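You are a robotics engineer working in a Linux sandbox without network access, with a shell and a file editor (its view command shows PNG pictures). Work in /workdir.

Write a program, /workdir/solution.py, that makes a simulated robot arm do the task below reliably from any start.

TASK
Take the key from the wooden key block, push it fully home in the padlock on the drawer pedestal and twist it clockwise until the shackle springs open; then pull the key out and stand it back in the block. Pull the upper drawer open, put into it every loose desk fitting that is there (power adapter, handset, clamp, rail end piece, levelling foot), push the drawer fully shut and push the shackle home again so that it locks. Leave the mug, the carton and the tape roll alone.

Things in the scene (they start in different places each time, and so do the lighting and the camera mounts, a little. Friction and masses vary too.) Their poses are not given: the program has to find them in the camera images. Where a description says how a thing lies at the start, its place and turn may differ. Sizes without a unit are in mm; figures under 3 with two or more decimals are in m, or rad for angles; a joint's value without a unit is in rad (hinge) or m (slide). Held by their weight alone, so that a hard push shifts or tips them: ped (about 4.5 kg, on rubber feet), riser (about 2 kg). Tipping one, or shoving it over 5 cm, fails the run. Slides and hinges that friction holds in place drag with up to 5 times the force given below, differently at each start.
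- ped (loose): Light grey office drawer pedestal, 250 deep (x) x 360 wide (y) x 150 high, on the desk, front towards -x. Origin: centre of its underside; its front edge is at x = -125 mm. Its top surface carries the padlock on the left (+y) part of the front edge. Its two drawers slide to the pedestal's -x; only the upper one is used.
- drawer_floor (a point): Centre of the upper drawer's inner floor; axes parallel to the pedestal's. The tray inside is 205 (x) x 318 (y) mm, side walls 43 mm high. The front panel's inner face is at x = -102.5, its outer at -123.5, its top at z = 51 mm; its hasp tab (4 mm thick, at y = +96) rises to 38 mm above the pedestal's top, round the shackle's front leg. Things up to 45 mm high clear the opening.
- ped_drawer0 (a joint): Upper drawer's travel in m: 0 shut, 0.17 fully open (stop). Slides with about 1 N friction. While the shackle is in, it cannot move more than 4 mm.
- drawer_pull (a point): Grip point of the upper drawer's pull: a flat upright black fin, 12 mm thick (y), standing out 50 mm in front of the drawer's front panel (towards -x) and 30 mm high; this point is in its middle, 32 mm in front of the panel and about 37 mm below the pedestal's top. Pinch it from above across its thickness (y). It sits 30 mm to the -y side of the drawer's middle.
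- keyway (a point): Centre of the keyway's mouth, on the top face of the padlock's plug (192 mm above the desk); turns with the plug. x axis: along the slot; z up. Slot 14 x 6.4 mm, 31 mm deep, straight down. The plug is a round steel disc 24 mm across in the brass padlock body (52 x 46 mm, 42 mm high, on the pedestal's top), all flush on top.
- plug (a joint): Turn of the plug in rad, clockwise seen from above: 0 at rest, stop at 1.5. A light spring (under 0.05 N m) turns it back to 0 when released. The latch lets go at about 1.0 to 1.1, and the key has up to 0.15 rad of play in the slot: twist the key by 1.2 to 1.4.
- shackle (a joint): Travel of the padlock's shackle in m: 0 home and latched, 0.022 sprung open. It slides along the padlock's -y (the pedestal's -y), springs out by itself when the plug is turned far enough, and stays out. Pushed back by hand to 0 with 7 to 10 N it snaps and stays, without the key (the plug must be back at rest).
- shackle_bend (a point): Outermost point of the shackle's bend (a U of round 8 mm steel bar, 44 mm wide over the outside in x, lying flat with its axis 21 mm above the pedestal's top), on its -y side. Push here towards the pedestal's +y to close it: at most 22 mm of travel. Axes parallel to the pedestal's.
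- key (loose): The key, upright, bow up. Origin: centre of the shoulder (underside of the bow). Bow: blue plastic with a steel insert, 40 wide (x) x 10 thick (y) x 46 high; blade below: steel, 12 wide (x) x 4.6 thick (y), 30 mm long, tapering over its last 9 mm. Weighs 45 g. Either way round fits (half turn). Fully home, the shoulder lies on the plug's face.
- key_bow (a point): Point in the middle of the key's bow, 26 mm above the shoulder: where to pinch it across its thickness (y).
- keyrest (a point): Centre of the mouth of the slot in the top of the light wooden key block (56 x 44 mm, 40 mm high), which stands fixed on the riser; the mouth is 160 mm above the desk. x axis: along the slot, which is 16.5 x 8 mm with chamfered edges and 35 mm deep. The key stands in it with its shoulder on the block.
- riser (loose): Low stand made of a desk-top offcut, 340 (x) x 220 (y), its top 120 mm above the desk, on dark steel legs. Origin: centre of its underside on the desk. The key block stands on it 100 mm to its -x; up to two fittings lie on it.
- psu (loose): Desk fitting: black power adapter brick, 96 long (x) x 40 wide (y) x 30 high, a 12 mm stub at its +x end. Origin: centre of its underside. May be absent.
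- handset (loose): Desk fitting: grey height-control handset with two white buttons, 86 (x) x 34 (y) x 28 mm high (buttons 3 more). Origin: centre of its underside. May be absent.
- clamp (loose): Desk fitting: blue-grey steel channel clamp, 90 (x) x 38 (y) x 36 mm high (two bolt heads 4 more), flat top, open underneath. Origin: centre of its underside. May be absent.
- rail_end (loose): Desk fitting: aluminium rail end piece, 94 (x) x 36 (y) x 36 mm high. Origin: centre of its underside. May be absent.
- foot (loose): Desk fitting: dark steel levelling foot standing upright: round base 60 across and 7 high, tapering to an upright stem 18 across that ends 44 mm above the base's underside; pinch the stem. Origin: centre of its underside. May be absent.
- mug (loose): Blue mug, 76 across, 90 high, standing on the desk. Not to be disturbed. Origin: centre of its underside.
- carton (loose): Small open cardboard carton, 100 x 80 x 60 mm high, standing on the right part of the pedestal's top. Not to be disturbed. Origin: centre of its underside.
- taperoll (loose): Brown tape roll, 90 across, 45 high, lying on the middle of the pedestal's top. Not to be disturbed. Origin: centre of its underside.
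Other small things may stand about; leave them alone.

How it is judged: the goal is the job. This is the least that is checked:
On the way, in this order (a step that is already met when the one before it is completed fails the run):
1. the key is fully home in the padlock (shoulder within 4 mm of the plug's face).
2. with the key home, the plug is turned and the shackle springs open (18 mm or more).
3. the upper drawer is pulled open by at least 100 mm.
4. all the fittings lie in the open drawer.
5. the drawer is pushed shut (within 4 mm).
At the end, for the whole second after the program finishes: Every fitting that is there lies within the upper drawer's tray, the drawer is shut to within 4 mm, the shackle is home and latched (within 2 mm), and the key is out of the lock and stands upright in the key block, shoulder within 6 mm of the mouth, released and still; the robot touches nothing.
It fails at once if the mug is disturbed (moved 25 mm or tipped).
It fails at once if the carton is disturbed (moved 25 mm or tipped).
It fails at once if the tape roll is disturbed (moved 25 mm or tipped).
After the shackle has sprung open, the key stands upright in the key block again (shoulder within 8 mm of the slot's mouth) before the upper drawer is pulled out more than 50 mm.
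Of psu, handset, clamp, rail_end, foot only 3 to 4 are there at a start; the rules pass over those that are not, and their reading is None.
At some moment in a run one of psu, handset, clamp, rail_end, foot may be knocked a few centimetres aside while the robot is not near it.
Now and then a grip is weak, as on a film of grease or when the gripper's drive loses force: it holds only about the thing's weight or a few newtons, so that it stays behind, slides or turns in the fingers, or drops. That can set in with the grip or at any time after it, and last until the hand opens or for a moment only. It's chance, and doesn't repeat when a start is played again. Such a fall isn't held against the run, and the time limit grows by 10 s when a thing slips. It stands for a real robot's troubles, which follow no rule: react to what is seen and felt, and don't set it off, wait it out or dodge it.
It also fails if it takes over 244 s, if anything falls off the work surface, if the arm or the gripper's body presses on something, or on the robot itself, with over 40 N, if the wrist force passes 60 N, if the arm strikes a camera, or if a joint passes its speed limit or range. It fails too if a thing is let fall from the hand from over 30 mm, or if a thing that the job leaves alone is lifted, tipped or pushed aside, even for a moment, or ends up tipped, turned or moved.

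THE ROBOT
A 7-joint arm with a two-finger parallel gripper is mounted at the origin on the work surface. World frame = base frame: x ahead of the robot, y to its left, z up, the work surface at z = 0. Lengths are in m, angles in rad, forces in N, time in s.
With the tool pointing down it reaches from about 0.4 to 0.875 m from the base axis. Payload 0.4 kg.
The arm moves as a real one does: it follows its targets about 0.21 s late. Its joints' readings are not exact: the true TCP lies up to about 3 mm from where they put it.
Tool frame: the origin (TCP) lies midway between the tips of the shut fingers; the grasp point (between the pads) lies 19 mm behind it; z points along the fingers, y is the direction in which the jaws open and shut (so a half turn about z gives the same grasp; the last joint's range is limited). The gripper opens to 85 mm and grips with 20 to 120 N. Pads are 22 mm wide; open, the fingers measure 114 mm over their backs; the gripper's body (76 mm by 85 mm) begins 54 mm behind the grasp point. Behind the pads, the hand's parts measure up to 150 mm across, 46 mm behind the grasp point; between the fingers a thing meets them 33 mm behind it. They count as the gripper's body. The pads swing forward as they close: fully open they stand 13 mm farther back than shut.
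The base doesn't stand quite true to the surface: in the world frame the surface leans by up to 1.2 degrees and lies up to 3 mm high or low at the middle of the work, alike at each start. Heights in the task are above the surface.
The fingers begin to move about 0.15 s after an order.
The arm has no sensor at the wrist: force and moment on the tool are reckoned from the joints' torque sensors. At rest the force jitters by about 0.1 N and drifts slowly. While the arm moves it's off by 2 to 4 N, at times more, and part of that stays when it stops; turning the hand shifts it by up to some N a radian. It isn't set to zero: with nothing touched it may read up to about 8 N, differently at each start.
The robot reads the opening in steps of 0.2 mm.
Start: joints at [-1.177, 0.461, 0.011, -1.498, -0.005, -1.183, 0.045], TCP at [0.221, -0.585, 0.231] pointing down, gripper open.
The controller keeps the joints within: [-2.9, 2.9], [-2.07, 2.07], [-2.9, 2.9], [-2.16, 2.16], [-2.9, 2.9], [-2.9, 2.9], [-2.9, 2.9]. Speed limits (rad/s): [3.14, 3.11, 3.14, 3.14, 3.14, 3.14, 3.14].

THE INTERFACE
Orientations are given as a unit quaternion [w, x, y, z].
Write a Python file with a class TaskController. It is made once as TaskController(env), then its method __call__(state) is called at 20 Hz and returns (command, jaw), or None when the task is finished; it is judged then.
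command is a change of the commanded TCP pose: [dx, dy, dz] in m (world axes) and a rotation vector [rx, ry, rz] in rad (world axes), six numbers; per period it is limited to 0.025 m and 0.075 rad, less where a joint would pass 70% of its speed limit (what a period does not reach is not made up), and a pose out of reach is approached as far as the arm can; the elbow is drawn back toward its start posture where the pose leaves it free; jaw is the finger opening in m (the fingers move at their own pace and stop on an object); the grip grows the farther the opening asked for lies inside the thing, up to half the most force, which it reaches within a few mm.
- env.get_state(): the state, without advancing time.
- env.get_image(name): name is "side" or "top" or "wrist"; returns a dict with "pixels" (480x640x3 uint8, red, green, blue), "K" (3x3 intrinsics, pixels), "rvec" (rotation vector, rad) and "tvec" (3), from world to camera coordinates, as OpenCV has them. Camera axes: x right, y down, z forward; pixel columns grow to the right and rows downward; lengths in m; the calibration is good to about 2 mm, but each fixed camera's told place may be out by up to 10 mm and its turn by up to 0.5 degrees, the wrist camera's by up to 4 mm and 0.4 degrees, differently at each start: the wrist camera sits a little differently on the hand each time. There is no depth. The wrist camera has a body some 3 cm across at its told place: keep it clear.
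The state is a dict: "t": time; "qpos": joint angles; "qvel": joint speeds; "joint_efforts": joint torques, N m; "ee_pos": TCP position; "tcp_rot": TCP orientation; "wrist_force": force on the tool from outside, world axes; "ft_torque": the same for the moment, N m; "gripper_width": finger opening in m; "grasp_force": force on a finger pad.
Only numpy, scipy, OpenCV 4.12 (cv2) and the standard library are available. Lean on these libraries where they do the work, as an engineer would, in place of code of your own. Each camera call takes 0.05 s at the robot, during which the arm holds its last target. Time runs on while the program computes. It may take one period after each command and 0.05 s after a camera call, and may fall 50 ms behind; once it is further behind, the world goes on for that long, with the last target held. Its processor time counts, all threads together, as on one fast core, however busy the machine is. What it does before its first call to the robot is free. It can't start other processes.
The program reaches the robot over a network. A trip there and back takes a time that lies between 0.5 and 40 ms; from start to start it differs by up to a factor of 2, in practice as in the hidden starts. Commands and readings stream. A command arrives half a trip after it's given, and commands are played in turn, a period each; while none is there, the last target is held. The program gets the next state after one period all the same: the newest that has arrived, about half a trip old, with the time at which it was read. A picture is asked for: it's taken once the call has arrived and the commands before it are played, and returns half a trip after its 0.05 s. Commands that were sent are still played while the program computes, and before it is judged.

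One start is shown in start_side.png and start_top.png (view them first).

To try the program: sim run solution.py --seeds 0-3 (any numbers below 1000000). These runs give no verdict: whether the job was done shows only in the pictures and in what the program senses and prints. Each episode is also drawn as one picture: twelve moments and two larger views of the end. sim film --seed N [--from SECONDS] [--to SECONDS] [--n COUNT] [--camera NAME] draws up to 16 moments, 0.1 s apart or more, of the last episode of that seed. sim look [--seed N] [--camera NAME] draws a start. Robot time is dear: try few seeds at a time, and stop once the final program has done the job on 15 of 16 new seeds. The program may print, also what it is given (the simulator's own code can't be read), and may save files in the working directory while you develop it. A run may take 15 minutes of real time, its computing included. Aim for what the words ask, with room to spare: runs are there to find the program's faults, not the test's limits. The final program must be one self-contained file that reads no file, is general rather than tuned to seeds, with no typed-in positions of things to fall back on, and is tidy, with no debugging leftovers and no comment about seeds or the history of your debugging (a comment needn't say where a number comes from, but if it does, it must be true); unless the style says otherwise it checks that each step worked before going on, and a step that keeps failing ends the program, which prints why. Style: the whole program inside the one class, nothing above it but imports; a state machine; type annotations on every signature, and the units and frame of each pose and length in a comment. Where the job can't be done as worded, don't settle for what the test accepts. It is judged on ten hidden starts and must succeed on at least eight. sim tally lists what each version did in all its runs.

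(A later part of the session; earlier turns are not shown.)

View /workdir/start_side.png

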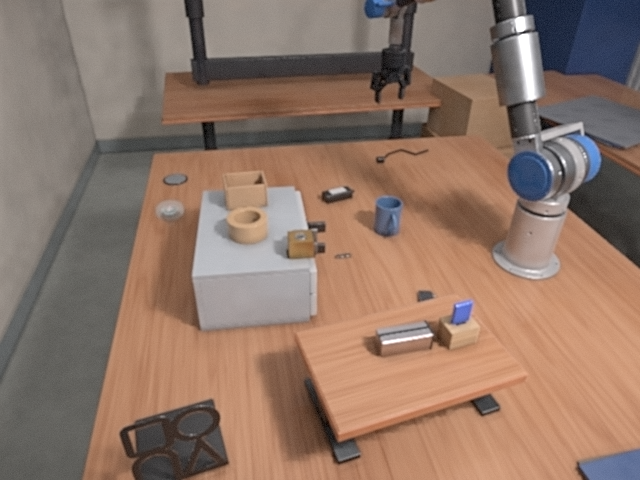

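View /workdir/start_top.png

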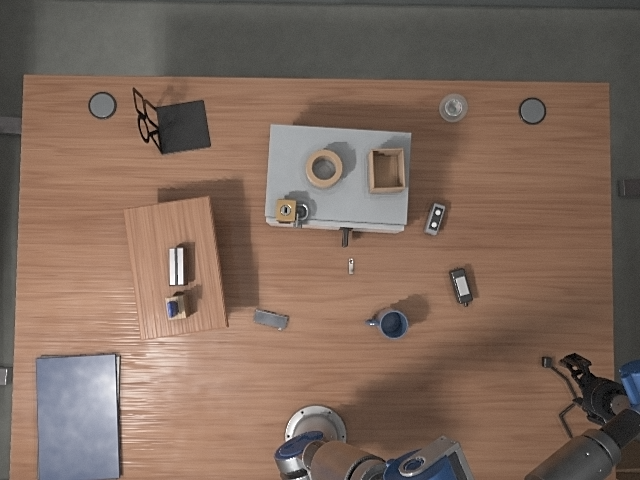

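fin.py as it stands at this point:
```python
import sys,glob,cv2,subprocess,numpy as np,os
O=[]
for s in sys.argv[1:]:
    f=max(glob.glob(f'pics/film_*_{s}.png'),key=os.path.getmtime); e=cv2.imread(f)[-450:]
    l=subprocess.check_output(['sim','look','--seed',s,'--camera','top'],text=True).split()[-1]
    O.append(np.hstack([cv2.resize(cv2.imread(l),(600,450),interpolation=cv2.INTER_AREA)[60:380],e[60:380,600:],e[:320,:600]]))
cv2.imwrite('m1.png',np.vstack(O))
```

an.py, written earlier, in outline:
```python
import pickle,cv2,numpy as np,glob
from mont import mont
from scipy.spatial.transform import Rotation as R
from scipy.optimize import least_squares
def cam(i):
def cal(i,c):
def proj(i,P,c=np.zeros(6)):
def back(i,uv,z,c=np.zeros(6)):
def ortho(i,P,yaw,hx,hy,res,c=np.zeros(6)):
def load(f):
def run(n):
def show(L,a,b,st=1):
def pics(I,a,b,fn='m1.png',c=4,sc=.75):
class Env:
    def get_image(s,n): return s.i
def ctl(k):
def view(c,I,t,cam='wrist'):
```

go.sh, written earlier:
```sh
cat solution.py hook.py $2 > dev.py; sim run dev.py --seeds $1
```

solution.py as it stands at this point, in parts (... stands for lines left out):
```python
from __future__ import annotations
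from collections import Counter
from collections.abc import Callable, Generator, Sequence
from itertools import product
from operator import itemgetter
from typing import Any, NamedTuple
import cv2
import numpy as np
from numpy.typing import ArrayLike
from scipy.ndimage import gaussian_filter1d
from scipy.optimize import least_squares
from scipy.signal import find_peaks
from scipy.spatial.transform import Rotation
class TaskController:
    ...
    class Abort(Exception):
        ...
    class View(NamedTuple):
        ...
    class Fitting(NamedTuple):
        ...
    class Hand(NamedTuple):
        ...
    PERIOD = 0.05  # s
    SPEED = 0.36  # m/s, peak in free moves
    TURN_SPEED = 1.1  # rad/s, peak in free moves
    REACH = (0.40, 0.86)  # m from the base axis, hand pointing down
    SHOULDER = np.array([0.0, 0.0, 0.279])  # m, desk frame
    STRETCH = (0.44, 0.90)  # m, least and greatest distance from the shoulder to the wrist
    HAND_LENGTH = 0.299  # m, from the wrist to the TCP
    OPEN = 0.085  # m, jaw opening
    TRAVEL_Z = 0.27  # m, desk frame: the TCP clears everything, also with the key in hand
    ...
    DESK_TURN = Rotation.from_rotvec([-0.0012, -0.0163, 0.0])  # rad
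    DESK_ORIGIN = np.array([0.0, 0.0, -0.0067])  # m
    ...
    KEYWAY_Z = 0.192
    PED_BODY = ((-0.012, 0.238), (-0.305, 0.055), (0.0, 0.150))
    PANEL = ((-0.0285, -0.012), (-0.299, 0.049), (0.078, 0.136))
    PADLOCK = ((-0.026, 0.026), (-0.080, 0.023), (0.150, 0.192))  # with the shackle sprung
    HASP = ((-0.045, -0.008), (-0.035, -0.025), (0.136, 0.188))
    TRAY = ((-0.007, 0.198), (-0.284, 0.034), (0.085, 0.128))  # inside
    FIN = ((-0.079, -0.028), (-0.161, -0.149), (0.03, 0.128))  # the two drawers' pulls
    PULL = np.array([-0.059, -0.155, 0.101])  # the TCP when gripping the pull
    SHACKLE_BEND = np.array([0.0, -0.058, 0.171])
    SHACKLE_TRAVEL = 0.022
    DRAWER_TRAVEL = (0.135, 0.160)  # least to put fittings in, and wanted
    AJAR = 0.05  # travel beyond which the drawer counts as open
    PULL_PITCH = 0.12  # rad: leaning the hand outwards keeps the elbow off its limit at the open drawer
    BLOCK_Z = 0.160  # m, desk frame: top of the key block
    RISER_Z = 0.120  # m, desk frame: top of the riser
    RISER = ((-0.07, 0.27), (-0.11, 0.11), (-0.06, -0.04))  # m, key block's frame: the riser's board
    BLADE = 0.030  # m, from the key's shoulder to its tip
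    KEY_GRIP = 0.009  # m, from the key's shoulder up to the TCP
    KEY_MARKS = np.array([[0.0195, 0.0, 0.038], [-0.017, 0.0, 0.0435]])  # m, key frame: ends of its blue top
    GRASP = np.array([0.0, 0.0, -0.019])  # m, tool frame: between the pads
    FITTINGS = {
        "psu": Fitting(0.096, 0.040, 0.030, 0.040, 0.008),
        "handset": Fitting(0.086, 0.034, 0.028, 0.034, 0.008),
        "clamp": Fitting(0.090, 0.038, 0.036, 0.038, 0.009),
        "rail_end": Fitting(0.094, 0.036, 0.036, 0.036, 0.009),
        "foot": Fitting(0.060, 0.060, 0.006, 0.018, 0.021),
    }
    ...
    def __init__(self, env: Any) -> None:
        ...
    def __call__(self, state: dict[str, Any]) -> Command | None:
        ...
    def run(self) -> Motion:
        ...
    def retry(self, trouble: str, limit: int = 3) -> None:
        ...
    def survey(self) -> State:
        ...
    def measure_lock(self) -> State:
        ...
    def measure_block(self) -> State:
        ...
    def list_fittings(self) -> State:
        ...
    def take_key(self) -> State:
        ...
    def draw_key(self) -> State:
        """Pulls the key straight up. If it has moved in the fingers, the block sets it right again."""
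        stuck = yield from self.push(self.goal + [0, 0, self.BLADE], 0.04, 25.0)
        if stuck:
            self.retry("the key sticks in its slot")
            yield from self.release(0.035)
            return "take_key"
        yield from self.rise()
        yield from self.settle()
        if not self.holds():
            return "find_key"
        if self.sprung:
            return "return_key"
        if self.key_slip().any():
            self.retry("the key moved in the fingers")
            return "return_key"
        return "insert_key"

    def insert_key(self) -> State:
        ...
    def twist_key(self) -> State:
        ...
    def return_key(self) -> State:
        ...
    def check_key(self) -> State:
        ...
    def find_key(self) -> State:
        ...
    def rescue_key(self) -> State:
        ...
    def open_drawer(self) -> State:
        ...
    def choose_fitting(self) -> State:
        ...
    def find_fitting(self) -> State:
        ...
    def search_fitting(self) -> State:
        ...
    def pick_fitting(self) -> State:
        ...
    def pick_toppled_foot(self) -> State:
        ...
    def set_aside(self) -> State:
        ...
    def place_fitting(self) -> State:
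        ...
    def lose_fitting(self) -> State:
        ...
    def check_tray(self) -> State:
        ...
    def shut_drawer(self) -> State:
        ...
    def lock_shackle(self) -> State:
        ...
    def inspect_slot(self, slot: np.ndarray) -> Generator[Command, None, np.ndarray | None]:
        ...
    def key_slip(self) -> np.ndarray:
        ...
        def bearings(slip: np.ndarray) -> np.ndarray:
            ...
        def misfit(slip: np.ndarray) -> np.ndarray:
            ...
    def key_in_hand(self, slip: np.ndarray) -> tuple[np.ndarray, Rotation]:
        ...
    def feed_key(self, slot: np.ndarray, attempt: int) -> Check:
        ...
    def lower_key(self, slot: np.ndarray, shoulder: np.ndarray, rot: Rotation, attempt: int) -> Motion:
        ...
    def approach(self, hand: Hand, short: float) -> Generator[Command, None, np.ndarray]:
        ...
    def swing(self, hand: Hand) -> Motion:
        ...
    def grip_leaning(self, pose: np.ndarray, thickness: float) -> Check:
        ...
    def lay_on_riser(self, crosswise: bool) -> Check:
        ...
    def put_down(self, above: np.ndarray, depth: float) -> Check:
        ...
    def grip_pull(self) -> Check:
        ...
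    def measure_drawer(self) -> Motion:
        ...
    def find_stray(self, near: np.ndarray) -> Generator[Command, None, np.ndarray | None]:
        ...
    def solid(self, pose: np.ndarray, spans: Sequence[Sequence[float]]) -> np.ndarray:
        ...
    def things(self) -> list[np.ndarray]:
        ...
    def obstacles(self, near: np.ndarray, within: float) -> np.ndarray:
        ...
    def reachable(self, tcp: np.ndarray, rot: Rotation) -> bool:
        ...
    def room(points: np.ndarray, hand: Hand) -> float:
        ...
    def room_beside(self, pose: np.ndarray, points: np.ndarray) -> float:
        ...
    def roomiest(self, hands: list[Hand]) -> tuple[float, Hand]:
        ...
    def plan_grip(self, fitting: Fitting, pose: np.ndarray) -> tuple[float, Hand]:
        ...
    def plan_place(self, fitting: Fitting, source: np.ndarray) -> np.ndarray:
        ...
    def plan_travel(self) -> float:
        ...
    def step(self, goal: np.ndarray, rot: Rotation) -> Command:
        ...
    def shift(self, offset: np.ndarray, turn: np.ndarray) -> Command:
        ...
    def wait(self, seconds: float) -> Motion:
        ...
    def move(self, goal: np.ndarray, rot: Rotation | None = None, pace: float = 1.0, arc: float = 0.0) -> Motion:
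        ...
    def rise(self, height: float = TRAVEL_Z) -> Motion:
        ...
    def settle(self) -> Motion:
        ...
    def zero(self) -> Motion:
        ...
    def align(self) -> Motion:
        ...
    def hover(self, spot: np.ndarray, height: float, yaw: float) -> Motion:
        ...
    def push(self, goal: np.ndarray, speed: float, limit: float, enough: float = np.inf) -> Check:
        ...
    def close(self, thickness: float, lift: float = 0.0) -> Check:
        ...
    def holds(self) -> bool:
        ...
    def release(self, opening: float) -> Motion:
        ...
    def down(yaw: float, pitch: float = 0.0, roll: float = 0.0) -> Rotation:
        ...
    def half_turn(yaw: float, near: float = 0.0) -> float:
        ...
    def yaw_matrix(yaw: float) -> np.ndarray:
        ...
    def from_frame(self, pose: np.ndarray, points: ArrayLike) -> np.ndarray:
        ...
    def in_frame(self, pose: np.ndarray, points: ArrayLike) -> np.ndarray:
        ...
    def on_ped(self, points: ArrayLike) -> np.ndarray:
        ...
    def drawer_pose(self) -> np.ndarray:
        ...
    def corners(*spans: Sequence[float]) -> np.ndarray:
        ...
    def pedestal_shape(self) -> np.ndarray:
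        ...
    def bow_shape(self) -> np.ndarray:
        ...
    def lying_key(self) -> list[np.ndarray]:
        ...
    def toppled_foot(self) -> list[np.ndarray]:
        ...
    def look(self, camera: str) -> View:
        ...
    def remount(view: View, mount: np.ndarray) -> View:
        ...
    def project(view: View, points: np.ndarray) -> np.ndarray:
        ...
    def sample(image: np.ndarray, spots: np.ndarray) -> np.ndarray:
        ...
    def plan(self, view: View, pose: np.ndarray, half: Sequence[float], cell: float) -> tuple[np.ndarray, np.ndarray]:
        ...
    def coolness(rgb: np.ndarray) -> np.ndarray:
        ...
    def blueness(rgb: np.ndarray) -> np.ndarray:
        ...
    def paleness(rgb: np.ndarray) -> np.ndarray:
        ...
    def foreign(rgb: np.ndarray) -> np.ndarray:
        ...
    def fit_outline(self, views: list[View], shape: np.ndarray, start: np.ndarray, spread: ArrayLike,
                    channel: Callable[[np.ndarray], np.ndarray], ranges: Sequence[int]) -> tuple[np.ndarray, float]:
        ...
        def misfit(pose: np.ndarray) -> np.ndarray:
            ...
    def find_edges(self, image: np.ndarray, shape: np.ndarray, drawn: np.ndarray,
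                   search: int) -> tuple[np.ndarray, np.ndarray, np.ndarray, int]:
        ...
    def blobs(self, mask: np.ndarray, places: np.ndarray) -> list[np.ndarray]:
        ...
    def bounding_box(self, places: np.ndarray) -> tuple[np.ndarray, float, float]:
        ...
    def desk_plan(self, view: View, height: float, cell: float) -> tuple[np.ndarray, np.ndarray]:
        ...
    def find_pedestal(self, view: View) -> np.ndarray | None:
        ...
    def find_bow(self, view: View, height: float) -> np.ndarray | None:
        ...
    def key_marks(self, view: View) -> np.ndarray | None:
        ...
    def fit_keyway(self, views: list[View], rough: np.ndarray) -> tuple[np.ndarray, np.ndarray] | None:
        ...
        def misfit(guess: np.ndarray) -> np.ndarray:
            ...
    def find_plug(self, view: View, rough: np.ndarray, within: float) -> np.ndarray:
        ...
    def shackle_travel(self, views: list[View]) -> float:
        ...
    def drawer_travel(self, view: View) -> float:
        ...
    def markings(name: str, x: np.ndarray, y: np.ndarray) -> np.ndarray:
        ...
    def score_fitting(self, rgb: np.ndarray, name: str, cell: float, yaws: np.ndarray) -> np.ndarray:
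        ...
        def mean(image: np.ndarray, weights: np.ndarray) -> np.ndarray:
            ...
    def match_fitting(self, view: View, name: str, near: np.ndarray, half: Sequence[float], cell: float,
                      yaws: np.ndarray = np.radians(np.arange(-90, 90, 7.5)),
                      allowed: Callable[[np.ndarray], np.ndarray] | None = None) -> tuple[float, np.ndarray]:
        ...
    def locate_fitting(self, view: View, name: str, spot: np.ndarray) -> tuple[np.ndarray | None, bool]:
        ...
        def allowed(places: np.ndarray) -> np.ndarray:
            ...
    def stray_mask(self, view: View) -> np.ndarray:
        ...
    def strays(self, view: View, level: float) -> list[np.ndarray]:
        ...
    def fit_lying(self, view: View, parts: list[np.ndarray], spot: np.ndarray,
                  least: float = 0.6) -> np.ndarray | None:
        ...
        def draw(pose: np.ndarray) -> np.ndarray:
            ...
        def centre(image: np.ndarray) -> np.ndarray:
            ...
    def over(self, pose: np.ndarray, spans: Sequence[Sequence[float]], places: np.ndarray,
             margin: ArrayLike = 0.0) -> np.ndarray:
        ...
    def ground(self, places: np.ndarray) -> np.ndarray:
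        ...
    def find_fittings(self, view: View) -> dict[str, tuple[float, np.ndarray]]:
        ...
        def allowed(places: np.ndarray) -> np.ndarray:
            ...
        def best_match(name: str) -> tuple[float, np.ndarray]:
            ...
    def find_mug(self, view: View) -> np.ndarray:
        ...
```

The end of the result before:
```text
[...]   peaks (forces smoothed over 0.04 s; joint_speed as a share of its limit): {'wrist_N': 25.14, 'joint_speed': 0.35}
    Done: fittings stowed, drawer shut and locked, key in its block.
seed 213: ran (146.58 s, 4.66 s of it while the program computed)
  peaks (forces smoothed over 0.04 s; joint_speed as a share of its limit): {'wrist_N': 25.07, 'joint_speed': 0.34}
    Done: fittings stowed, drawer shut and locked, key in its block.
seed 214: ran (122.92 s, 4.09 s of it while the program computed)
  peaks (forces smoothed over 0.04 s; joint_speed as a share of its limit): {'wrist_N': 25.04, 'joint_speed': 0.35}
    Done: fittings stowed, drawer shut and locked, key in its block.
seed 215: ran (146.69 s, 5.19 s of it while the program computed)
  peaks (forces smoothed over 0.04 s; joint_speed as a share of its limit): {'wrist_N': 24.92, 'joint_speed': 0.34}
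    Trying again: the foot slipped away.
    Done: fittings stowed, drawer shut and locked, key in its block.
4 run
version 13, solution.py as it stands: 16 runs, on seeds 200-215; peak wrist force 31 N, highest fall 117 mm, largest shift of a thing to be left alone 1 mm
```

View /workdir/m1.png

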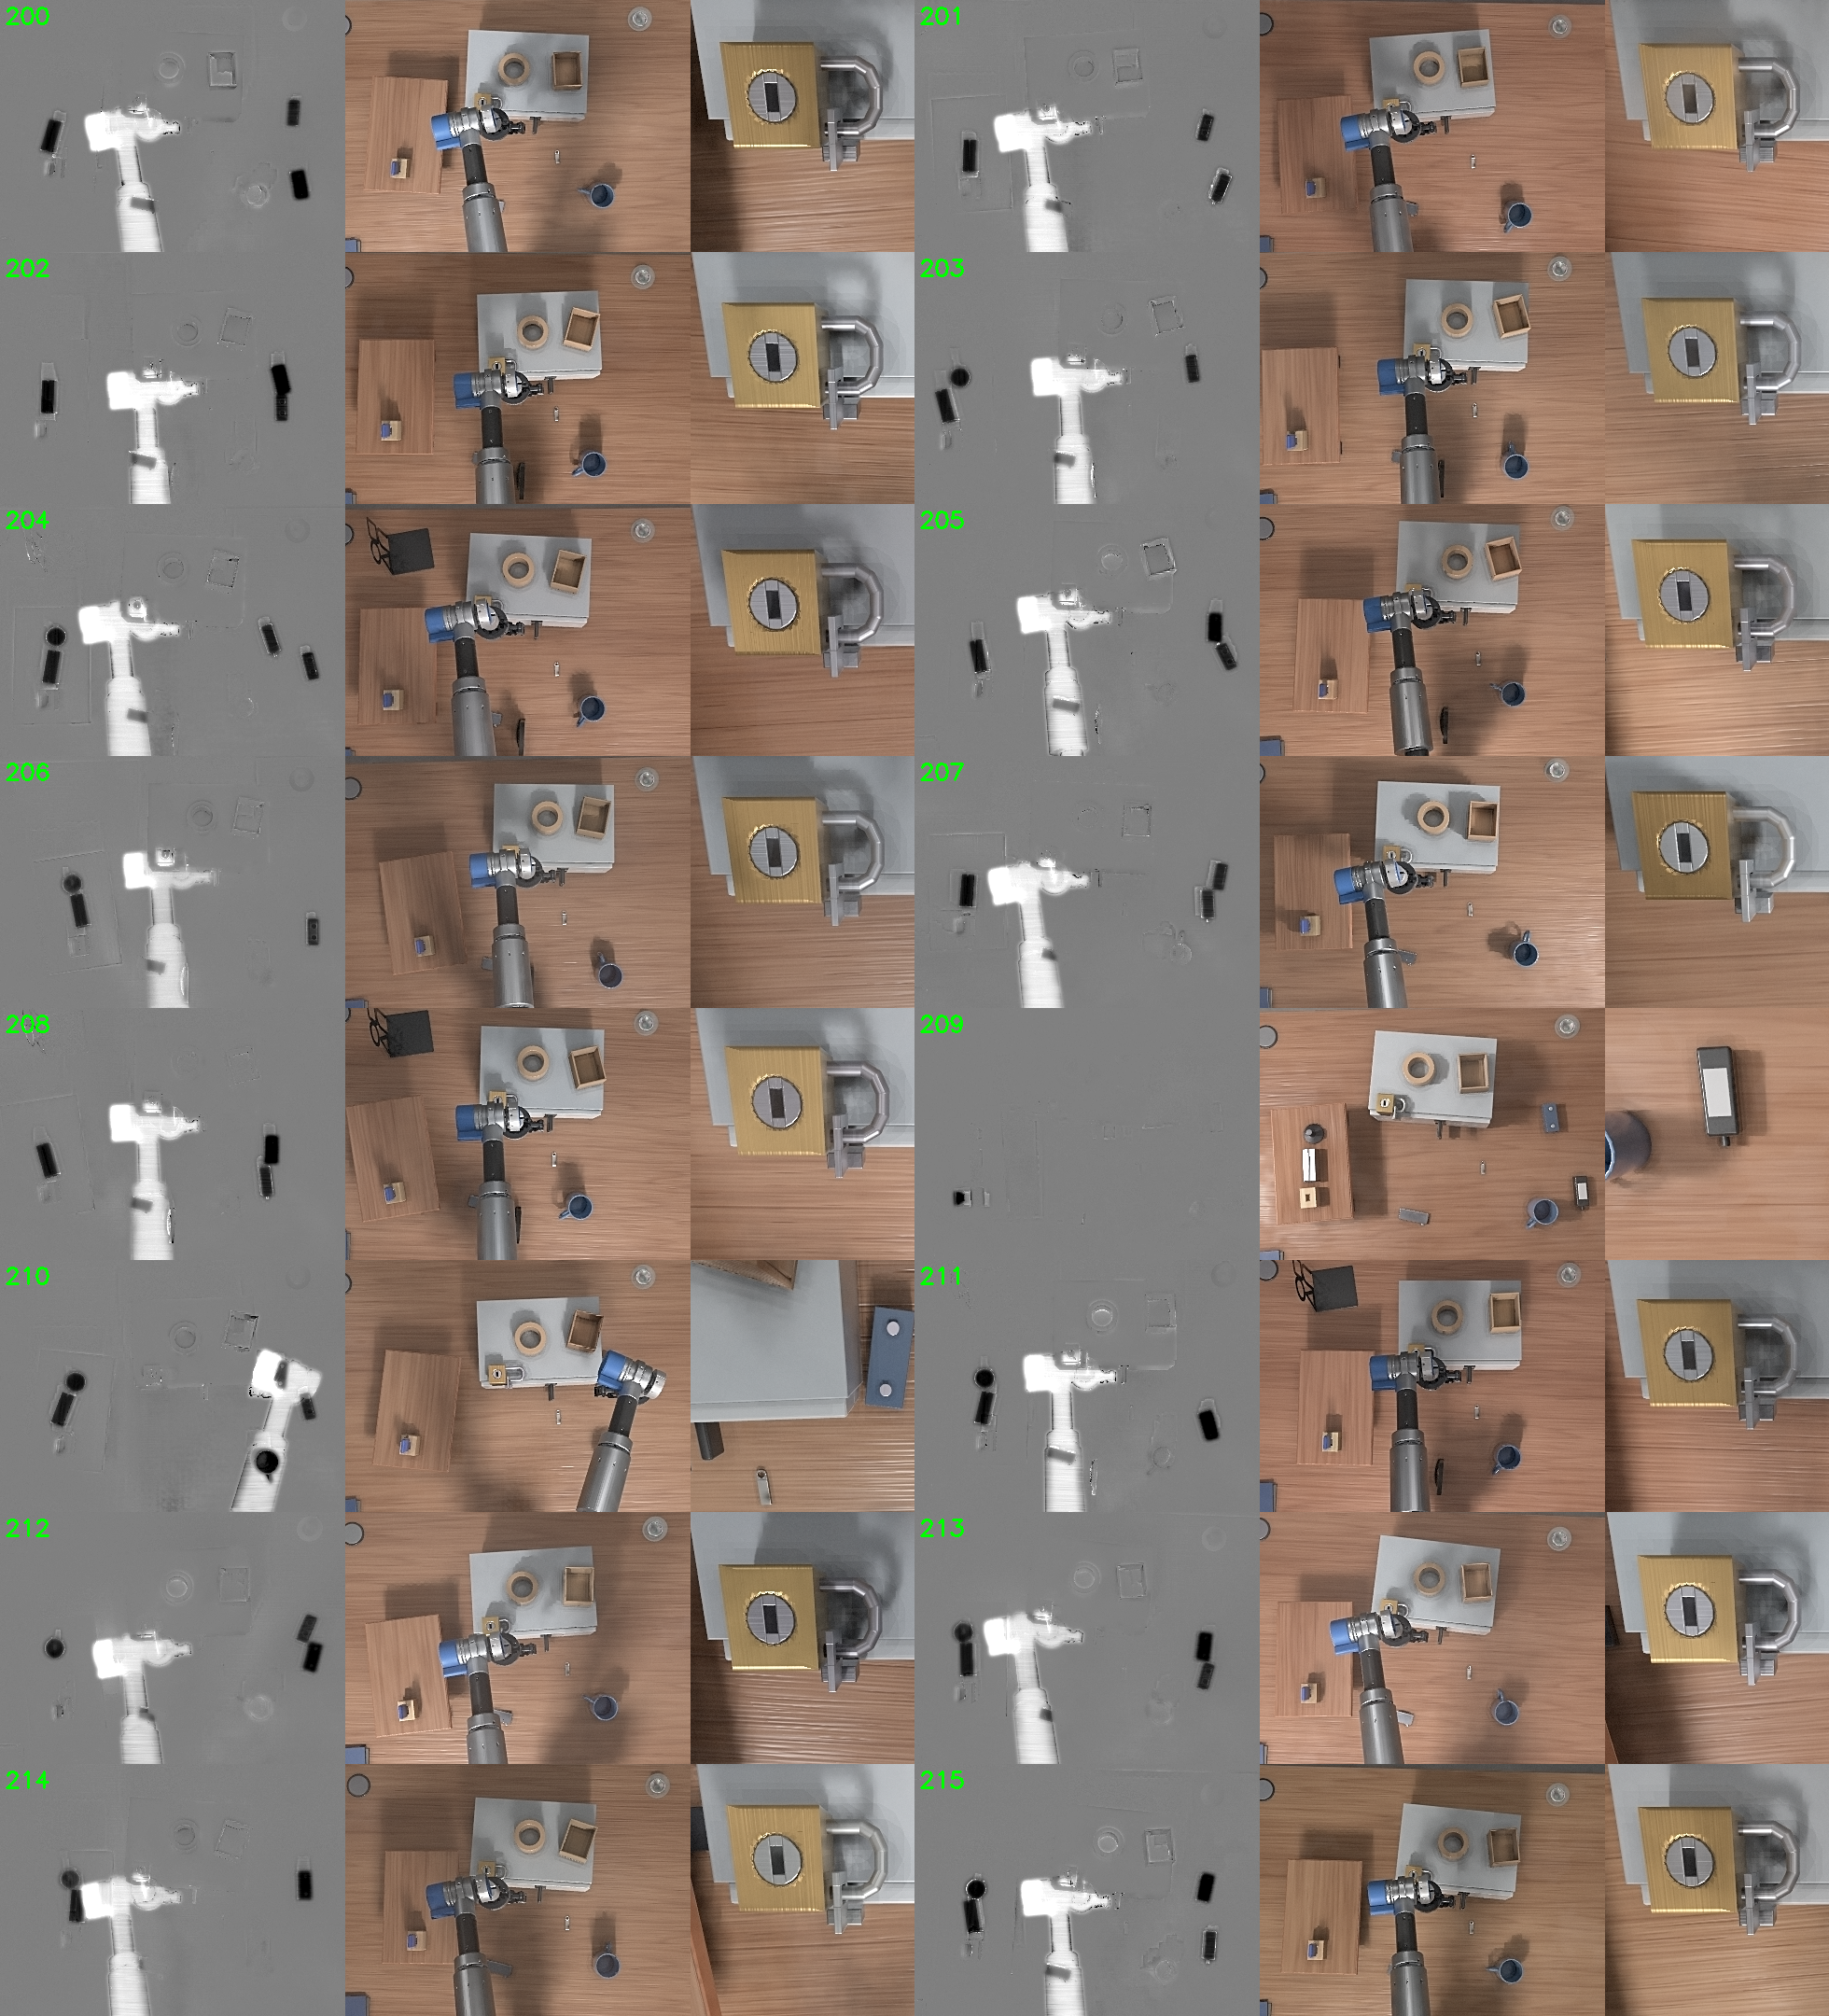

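```bash
cd /workdir; g(){ cp $(sim film "${@:2}" | tail -1 | awk '{print $NF}') $1; }; g m1.png --seed 209 --from 24 --to 39 --n 16 --camera wrist; g m2.png --seed 209 --from 24 --to 39 --n 16 --camera side;  g m3.png --seed 210 --from 35 --to 80 --n 16 --camera wrist; python3 fin.py 210 && cp m1.png m4.png; g m1.png --seed 209 --from 24 --to 39 --n 16 --camera wrist
```

View /workdir/m1.png

View /workdir/m2.png

View /workdir/m3.png

View /workdir/m4.png

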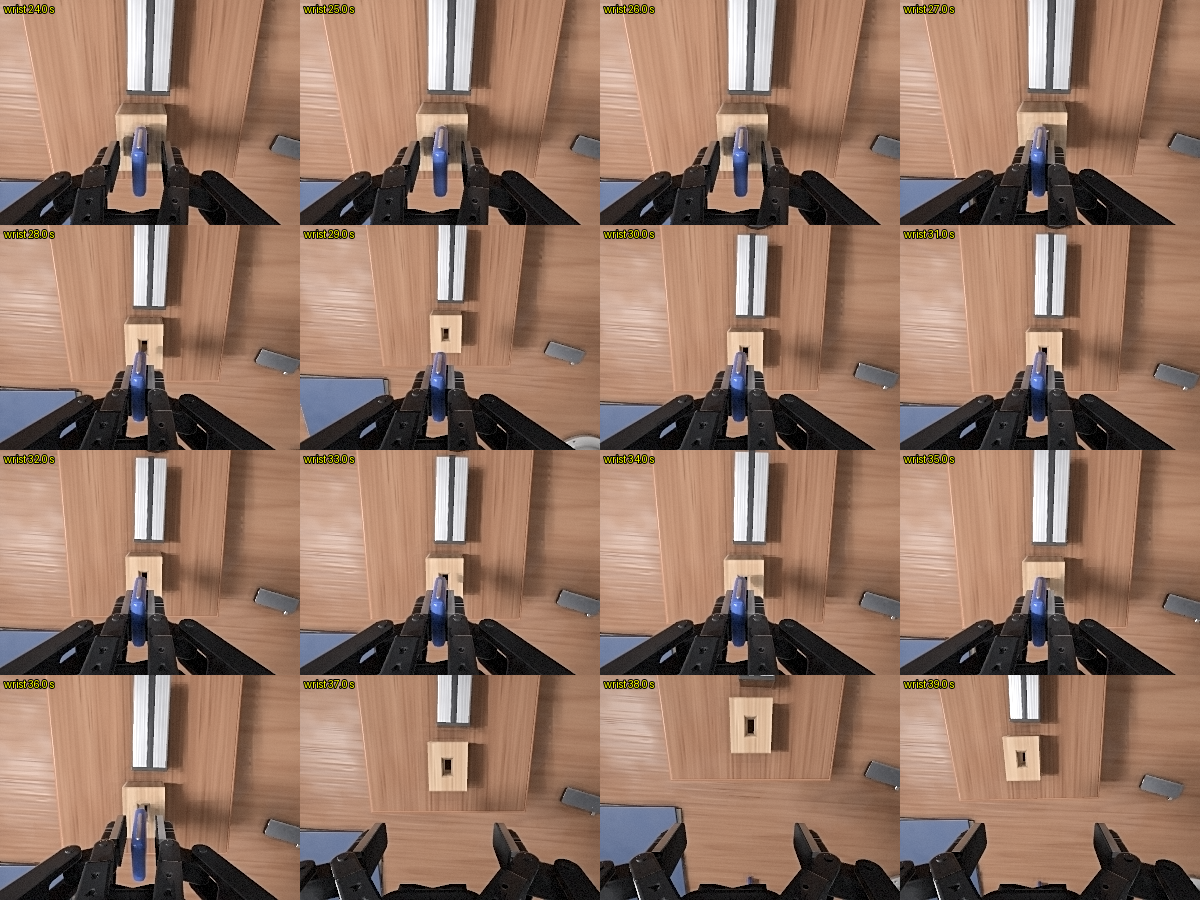

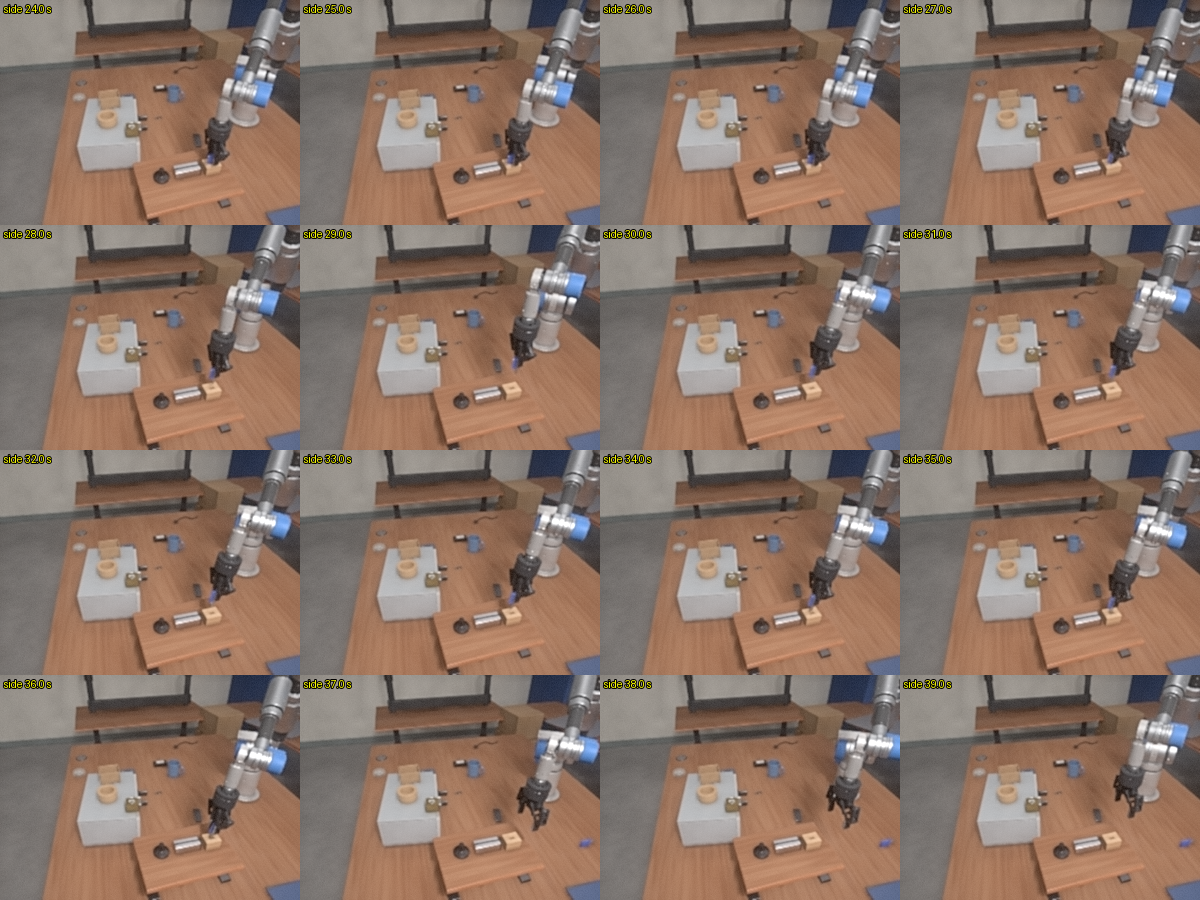

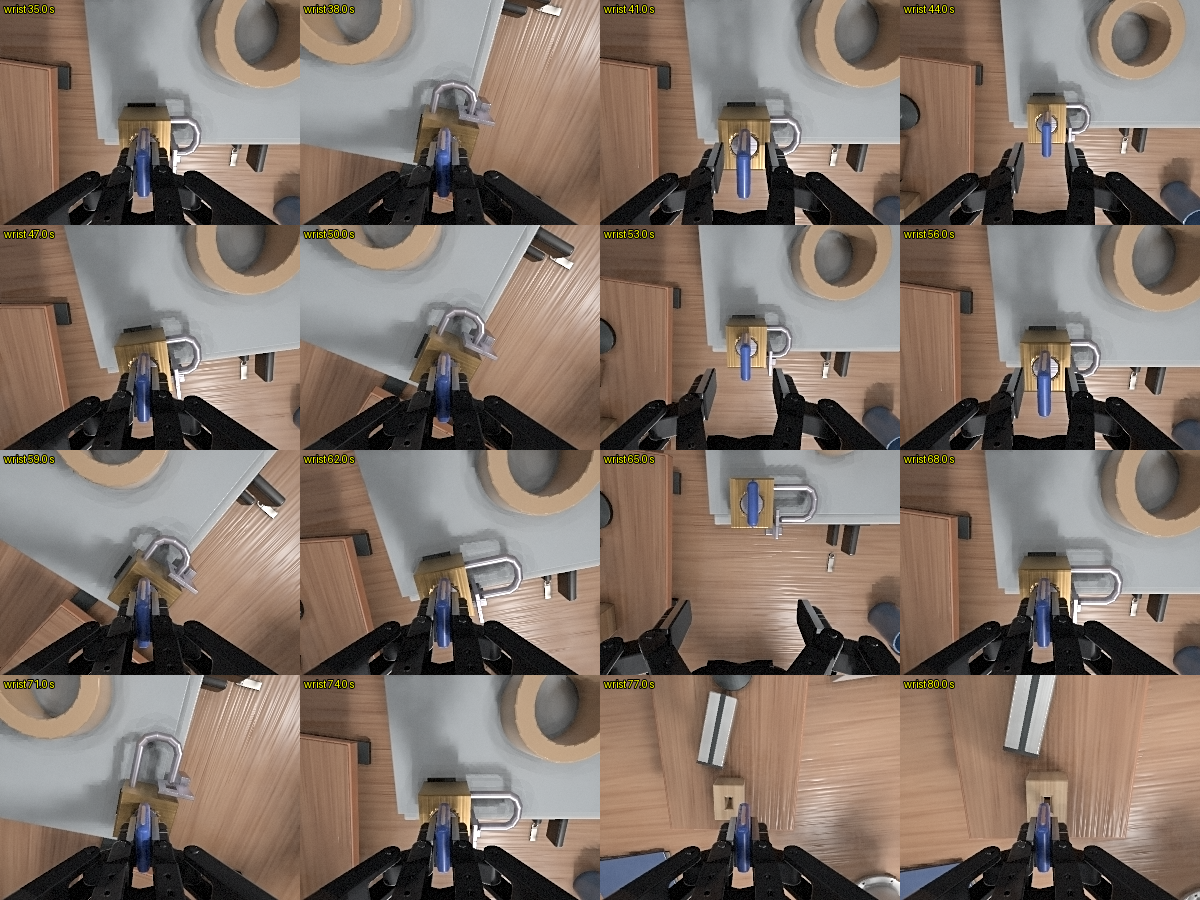

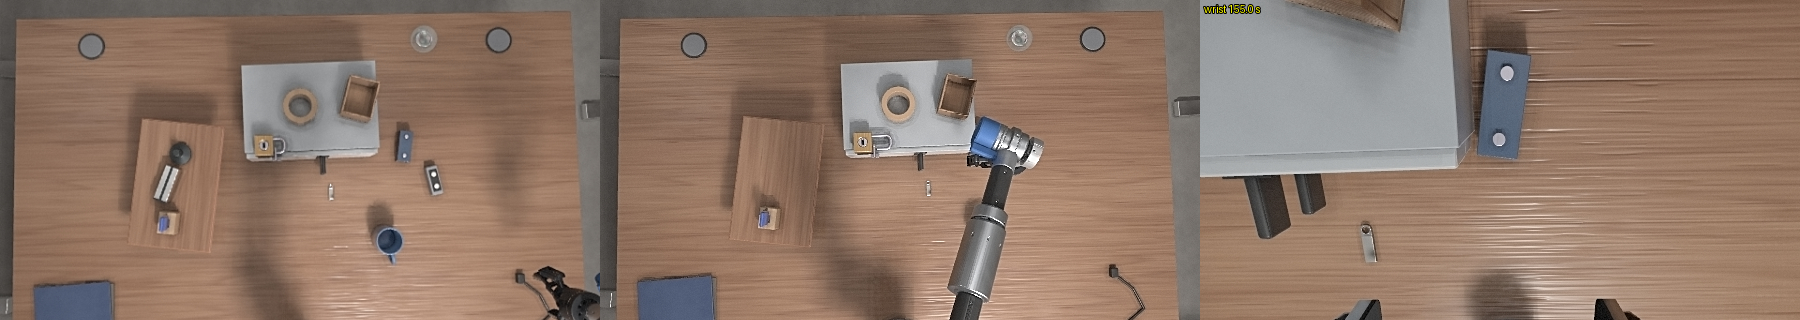

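```bash
cd /workdir; cat > stop.py <<'E'

_H=TaskController
class TaskController(_H):
    def key_marks(s,v):
        m=_H.key_marks(s,v); print('marks',m); return m
    def __call__(s,st):
        r=_H.__call__(s,st)
        if s._st=='return_key': s._dump(); return None
        return r
E
sh go.sh 209-210 stop.py | tee o.txt; python3 -c "
from an import *
import re
a,b=re.findall(r'r_(\d+)',open('o.txt').read())
L,I,k=run(a); mont([cv2.resize(i['pixels'][240:450,250:350],None,fx=4,fy=4) for t,s,c,i in I if 22<t<36],'m1.png',4)
L,I,k=run(b); show(L,33.5,41,3); pics(I,33,80,'m2.png',5,.6)"
```

View /workdir/m1.png

View /workdir/m2.png

```text
seed 209: ran (30.23 s, 4.75 s of it while the program computed)
  peaks (forces smoothed over 0.04 s; joint_speed as a share of its limit): {'wrist_N': 1.13, 'joint_speed': 0.34}
  printed:
    [0.0 measure_lock] d/r_24875.pkl
    [13.0 measure_block] [15.5 list_fittings] [20.3 take_key] marks [-0.5035 -0.7417]
    [26.7 draw_key] marks [-0.3928 -0.6794]
    Trying again: the key moved in the fingers.
    [28.9 return_key] 
seed 210: ran (43.19 s, 3.42 s of it while the program computed)
  peaks (forces smoothed over 0.04 s; joint_speed as a share of its limit): {'wrist_N': 26.61, 'joint_speed': 0.35}
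  printed:
    [0.0 measure_lock] d/r_62425.pkl
    [12.5 measure_block] [15.0 list_fittings] [18.6 take_key] marks [-0.5095 -0.7438]
    [23.4 draw_key] marks [-0.5092 -0.7443]
    [25.4 insert_key] marks [-0.5092 -0.7454]
    marks [-0.5108 -0.7456]
    marks [-0.5109 -0.7457]
    [34.3 twist_key] marks [-0.5096 -0.7455]
    [39.9 draw_key] [41.9 return_key] 
seed 209 drawn, picture: /workdir/pics/film_60_209.png
seed 210 drawn, picture: /workdir/pics/film_60_210.png
2 run
33.50 [602.5  88.9 203.1] [-0.1 -0.  -3.2] [-1.  -1.1  0. ] w9.3 j0 g59.3 yaw0.03
33.65 [602.5  88.9 201.3] [-0.1 -0.  -3.2] [-0.9 -1.4  0.3] w9.3 j0 g59.3 yaw0.03
33.80 [602.5  88.9 199.9] [-0.1 -0.  -3.6] [-2.8 -0.7  7.6] w9.3 j0 g60.1 yaw0.03
33.95 [602.6  88.9 199.9] [-0.2 -0.1  0.8] [-6.2 -0.9 13. ] w9.3 j0 g61.0 yaw0.03
34.10 [602.7  88.9 199.9] [-0.2 -0.1  0.9] [-7.3 -0.8 15.1] w9.3 j0 g61.3 yaw0.03
34.25 [602.6  88.9 199.9] [-0.2 -0.   0.9] [-4.8 -0.8 14.1] w9.3 j0 g61.3 yaw0.03
34.56 [602.6  88.9 199.9] [-0.1 -0.   0.9] [-3.8 -0.4 13.9] w9.3 j0 g61.3 yaw0.03
34.71 [602.6  88.9 199.8] [-0.1 -0.   0.9] [-3.7 -0.6 13.9] w9.3 j0 g61.4 yaw0.03
34.86 [602.6  88.9 199.8] [-0.1 -0.   0.9] [-2.8 -0.6 13.6] w9.3 j0 g61.3 yaw0.01
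35.01 [602.4  88.7 200. ] [0.1 0.2 0.8] [0.7 0.1 4.4] w9.3 j0 g60.2 yaw-0.04
35.16 [602.4  88.3 199.9] [0.1 0.5 0.8] [-0.7  0.3  6.2] w9.3 j0 g60.3 yaw-0.11
35.31 [602.4  88.4 199.9] [0.1 0.4 0.8] [-1.8 -0.3  7. ] w9.3 j0 g60.3 yaw-0.20
35.46 [602.4  88.7 199.9] [0.1 0.2 0.8] [-1.7  0.3  6.8] w9.3 j0 g60.3 yaw-0.30
35.61 [602.4  89.  199.9] [ 0.  -0.2  0.8] [-2.1  0.8  6.9] w9.3 j0 g60.3 yaw-0.42
35.76 [602.5  89.  199.9] [-0.  -0.2  0.8] [-1.   0.5  7.5] w9.3 j0 g60.3 yaw-0.55
35.91 [602.5  89.  199.9] [-0.  -0.2  0.8] [-0.3  0.8  8. ] w9.3 j0 g60.4 yaw-0.67
36.06 [602.5  89.1 199.9] [-0.1 -0.2  0.8] [-0.1  0.7  7.6] w9.3 j0 g60.4 yaw-0.80
36.21 [602.6  89.  199.9] [-0.1 -0.2  0.8] [-0.4  0.9  8. ] w9.3 j0 g60.4 yaw-0.92
36.36 [602.6  89.  199.9] [-0.1 -0.2  0.8] [-0.8  1.1  7.9] w9.3 j0 g60.4 yaw-1.03
36.51 [602.6  89.1 199.9] [-0.1 -0.2  0.8] [-1.3  0.6  7.9] w9.3 j0 g60.4 yaw-1.13
36.66 [602.6  89.  199.9] [-0.2 -0.2  0.8] [-1.3  0.9  7.8] w9.3 j0 g60.4 yaw-1.21
36.81 [602.6  89.  199.9] [-0.2 -0.2  0.8] [-1.4  0.5  7.4] w9.3 j0 g60.4 yaw-1.27
36.96 [602.7  89.  199.9] [-0.2 -0.1  0.8] [ 0.2 -0.4  5.8] w9.3 j0 g67.8 yaw-1.30
37.11 [602.8  89.1 199.8] [-0.3 -0.2  0.9] [-2.5 -1.2 13.3] w9.3 j0 g68.9 yaw-1.31
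37.26 [602.9  89.  199.6] [-0.4 -0.1  1.1] [-6.1 -0.7 26.1] w9.3 j0 g70.8 yaw-1.31
37.49 [603.1  89.  199.7] [-0.7 -0.2  1. ] [-8.7 -1.8 20.9] w9.3 j0 g70.0 yaw-1.32
37.64 [603.2  89.1 199.7] [-0.7 -0.2  1. ] [-8.4 -1.8 20.9] w9.3 j0 g70.1 yaw-1.31
37.79 [603.2  89.1 199.7] [-0.7 -0.2  1. ] [-7.3 -1.1 20.5] w9.3 j0 g70.0 yaw-1.28
37.94 [603.2  89.1 199.7] [-0.7 -0.2  1. ] [-7.5 -0.7 19.8] w9.3 j0 g70.0 yaw-1.22
38.09 [603.2  89.1 199.7] [-0.7 -0.2  1. ] [-7.6 -0.7 19.4] w9.3 j0 g70.0 yaw-1.13
38.24 [603.1  89.1 199.7] [-0.7 -0.3  1. ] [-6.9 -1.4 19.2] w9.3 j0 g70.0 yaw-1.02
38.39 [603.1  89.2 199.7] [-0.7 -0.3  1. ] [-7.4 -0.9 19.5] w9.3 j0 g70.1 yaw-0.89
38.54 [603.1  89.1 199.7] [-0.6 -0.3  1. ] [-8.  -0.7 19.5] w9.3 j0 g70.1 yaw-0.75
38.69 [603.   89.1 199.8] [-0.6 -0.2  1. ] [-8.3 -1.  20.8] w9.3 j0 g70.1 yaw-0.60
38.84 [603.   89.  199.8] [-0.5 -0.2  0.9] [-8.4 -1.7 20.6] w9.3 j0 g70.1 yaw-0.46
38.99 [603.   89.  199.8] [-0.5 -0.1  0.9] [-8.6 -2.3 21.3] w9.3 j0 g70.1 yaw-0.32
39.14 [603.   88.7 199.8] [-0.5  0.2  0.9] [-9.4 -2.4 20.7] w9.3 j0 g70.1 yaw-0.20
39.29 [603.   88.4 199.8] [-0.5  0.5  0.9] [-9.6 -2.7 21.3] w9.3 j0 g70.1 yaw-0.10
39.44 [603.   88.2 199.8] [-0.6  0.7  0.9] [-10.2  -2.8  20.9] w9.3 j0 g70.1 yaw-0.03
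39.59 [603.   88.1 199.8] [-0.6  0.7  0.9] [-10.5  -3.1  20.8] w9.3 j0 g70.1 yaw0.01
39.74 [603.   88.1 199.8] [-0.6  0.7  0.9] [-10.2  -3.5  20.5] w9.3 j0 g70.0 yaw0.03
39.89 [603.   88.  199.8] [-0.6  0.9  2.9] [-9.9 -1.2 20.1] w9.3 j0 g70.0 yaw0.03
40.21 [602.9  88.  199.8] [-0.6  0.9  8.9] [-6.7 -0.8 15.9] w9.3 j0 g69.6 yaw0.03
40.36 [602.7  88.  200. ] [-0.5  0.9 14.7] [-2.  -1.   4.5] w9.3 j0 g68.0 yaw0.03
40.51 [601.2  87.9 202.4] [ 1.1  1.  18.3] [ 0.1 -0.9 -1.6] w9.3 j0 g67.1 yaw0.03
40.66 [602.   88.  211.7] [ 0.2  0.9 15. ] [ 0.6 -0.9 -0.9] w9.3 j0 g67.0 yaw0.03
40.81 [602.5  88.4 220.3] [-0.2  0.5 10.4] [ 0.6 -1.4 -1.6] w9.3 j0 g67.0 yaw0.03
40.96 [602.5  88.8 226.8] [-0.3  0.   3.9] [ 0.8 -0.9 -1. ] w9.3 j0 g67.0 yaw0.03
```

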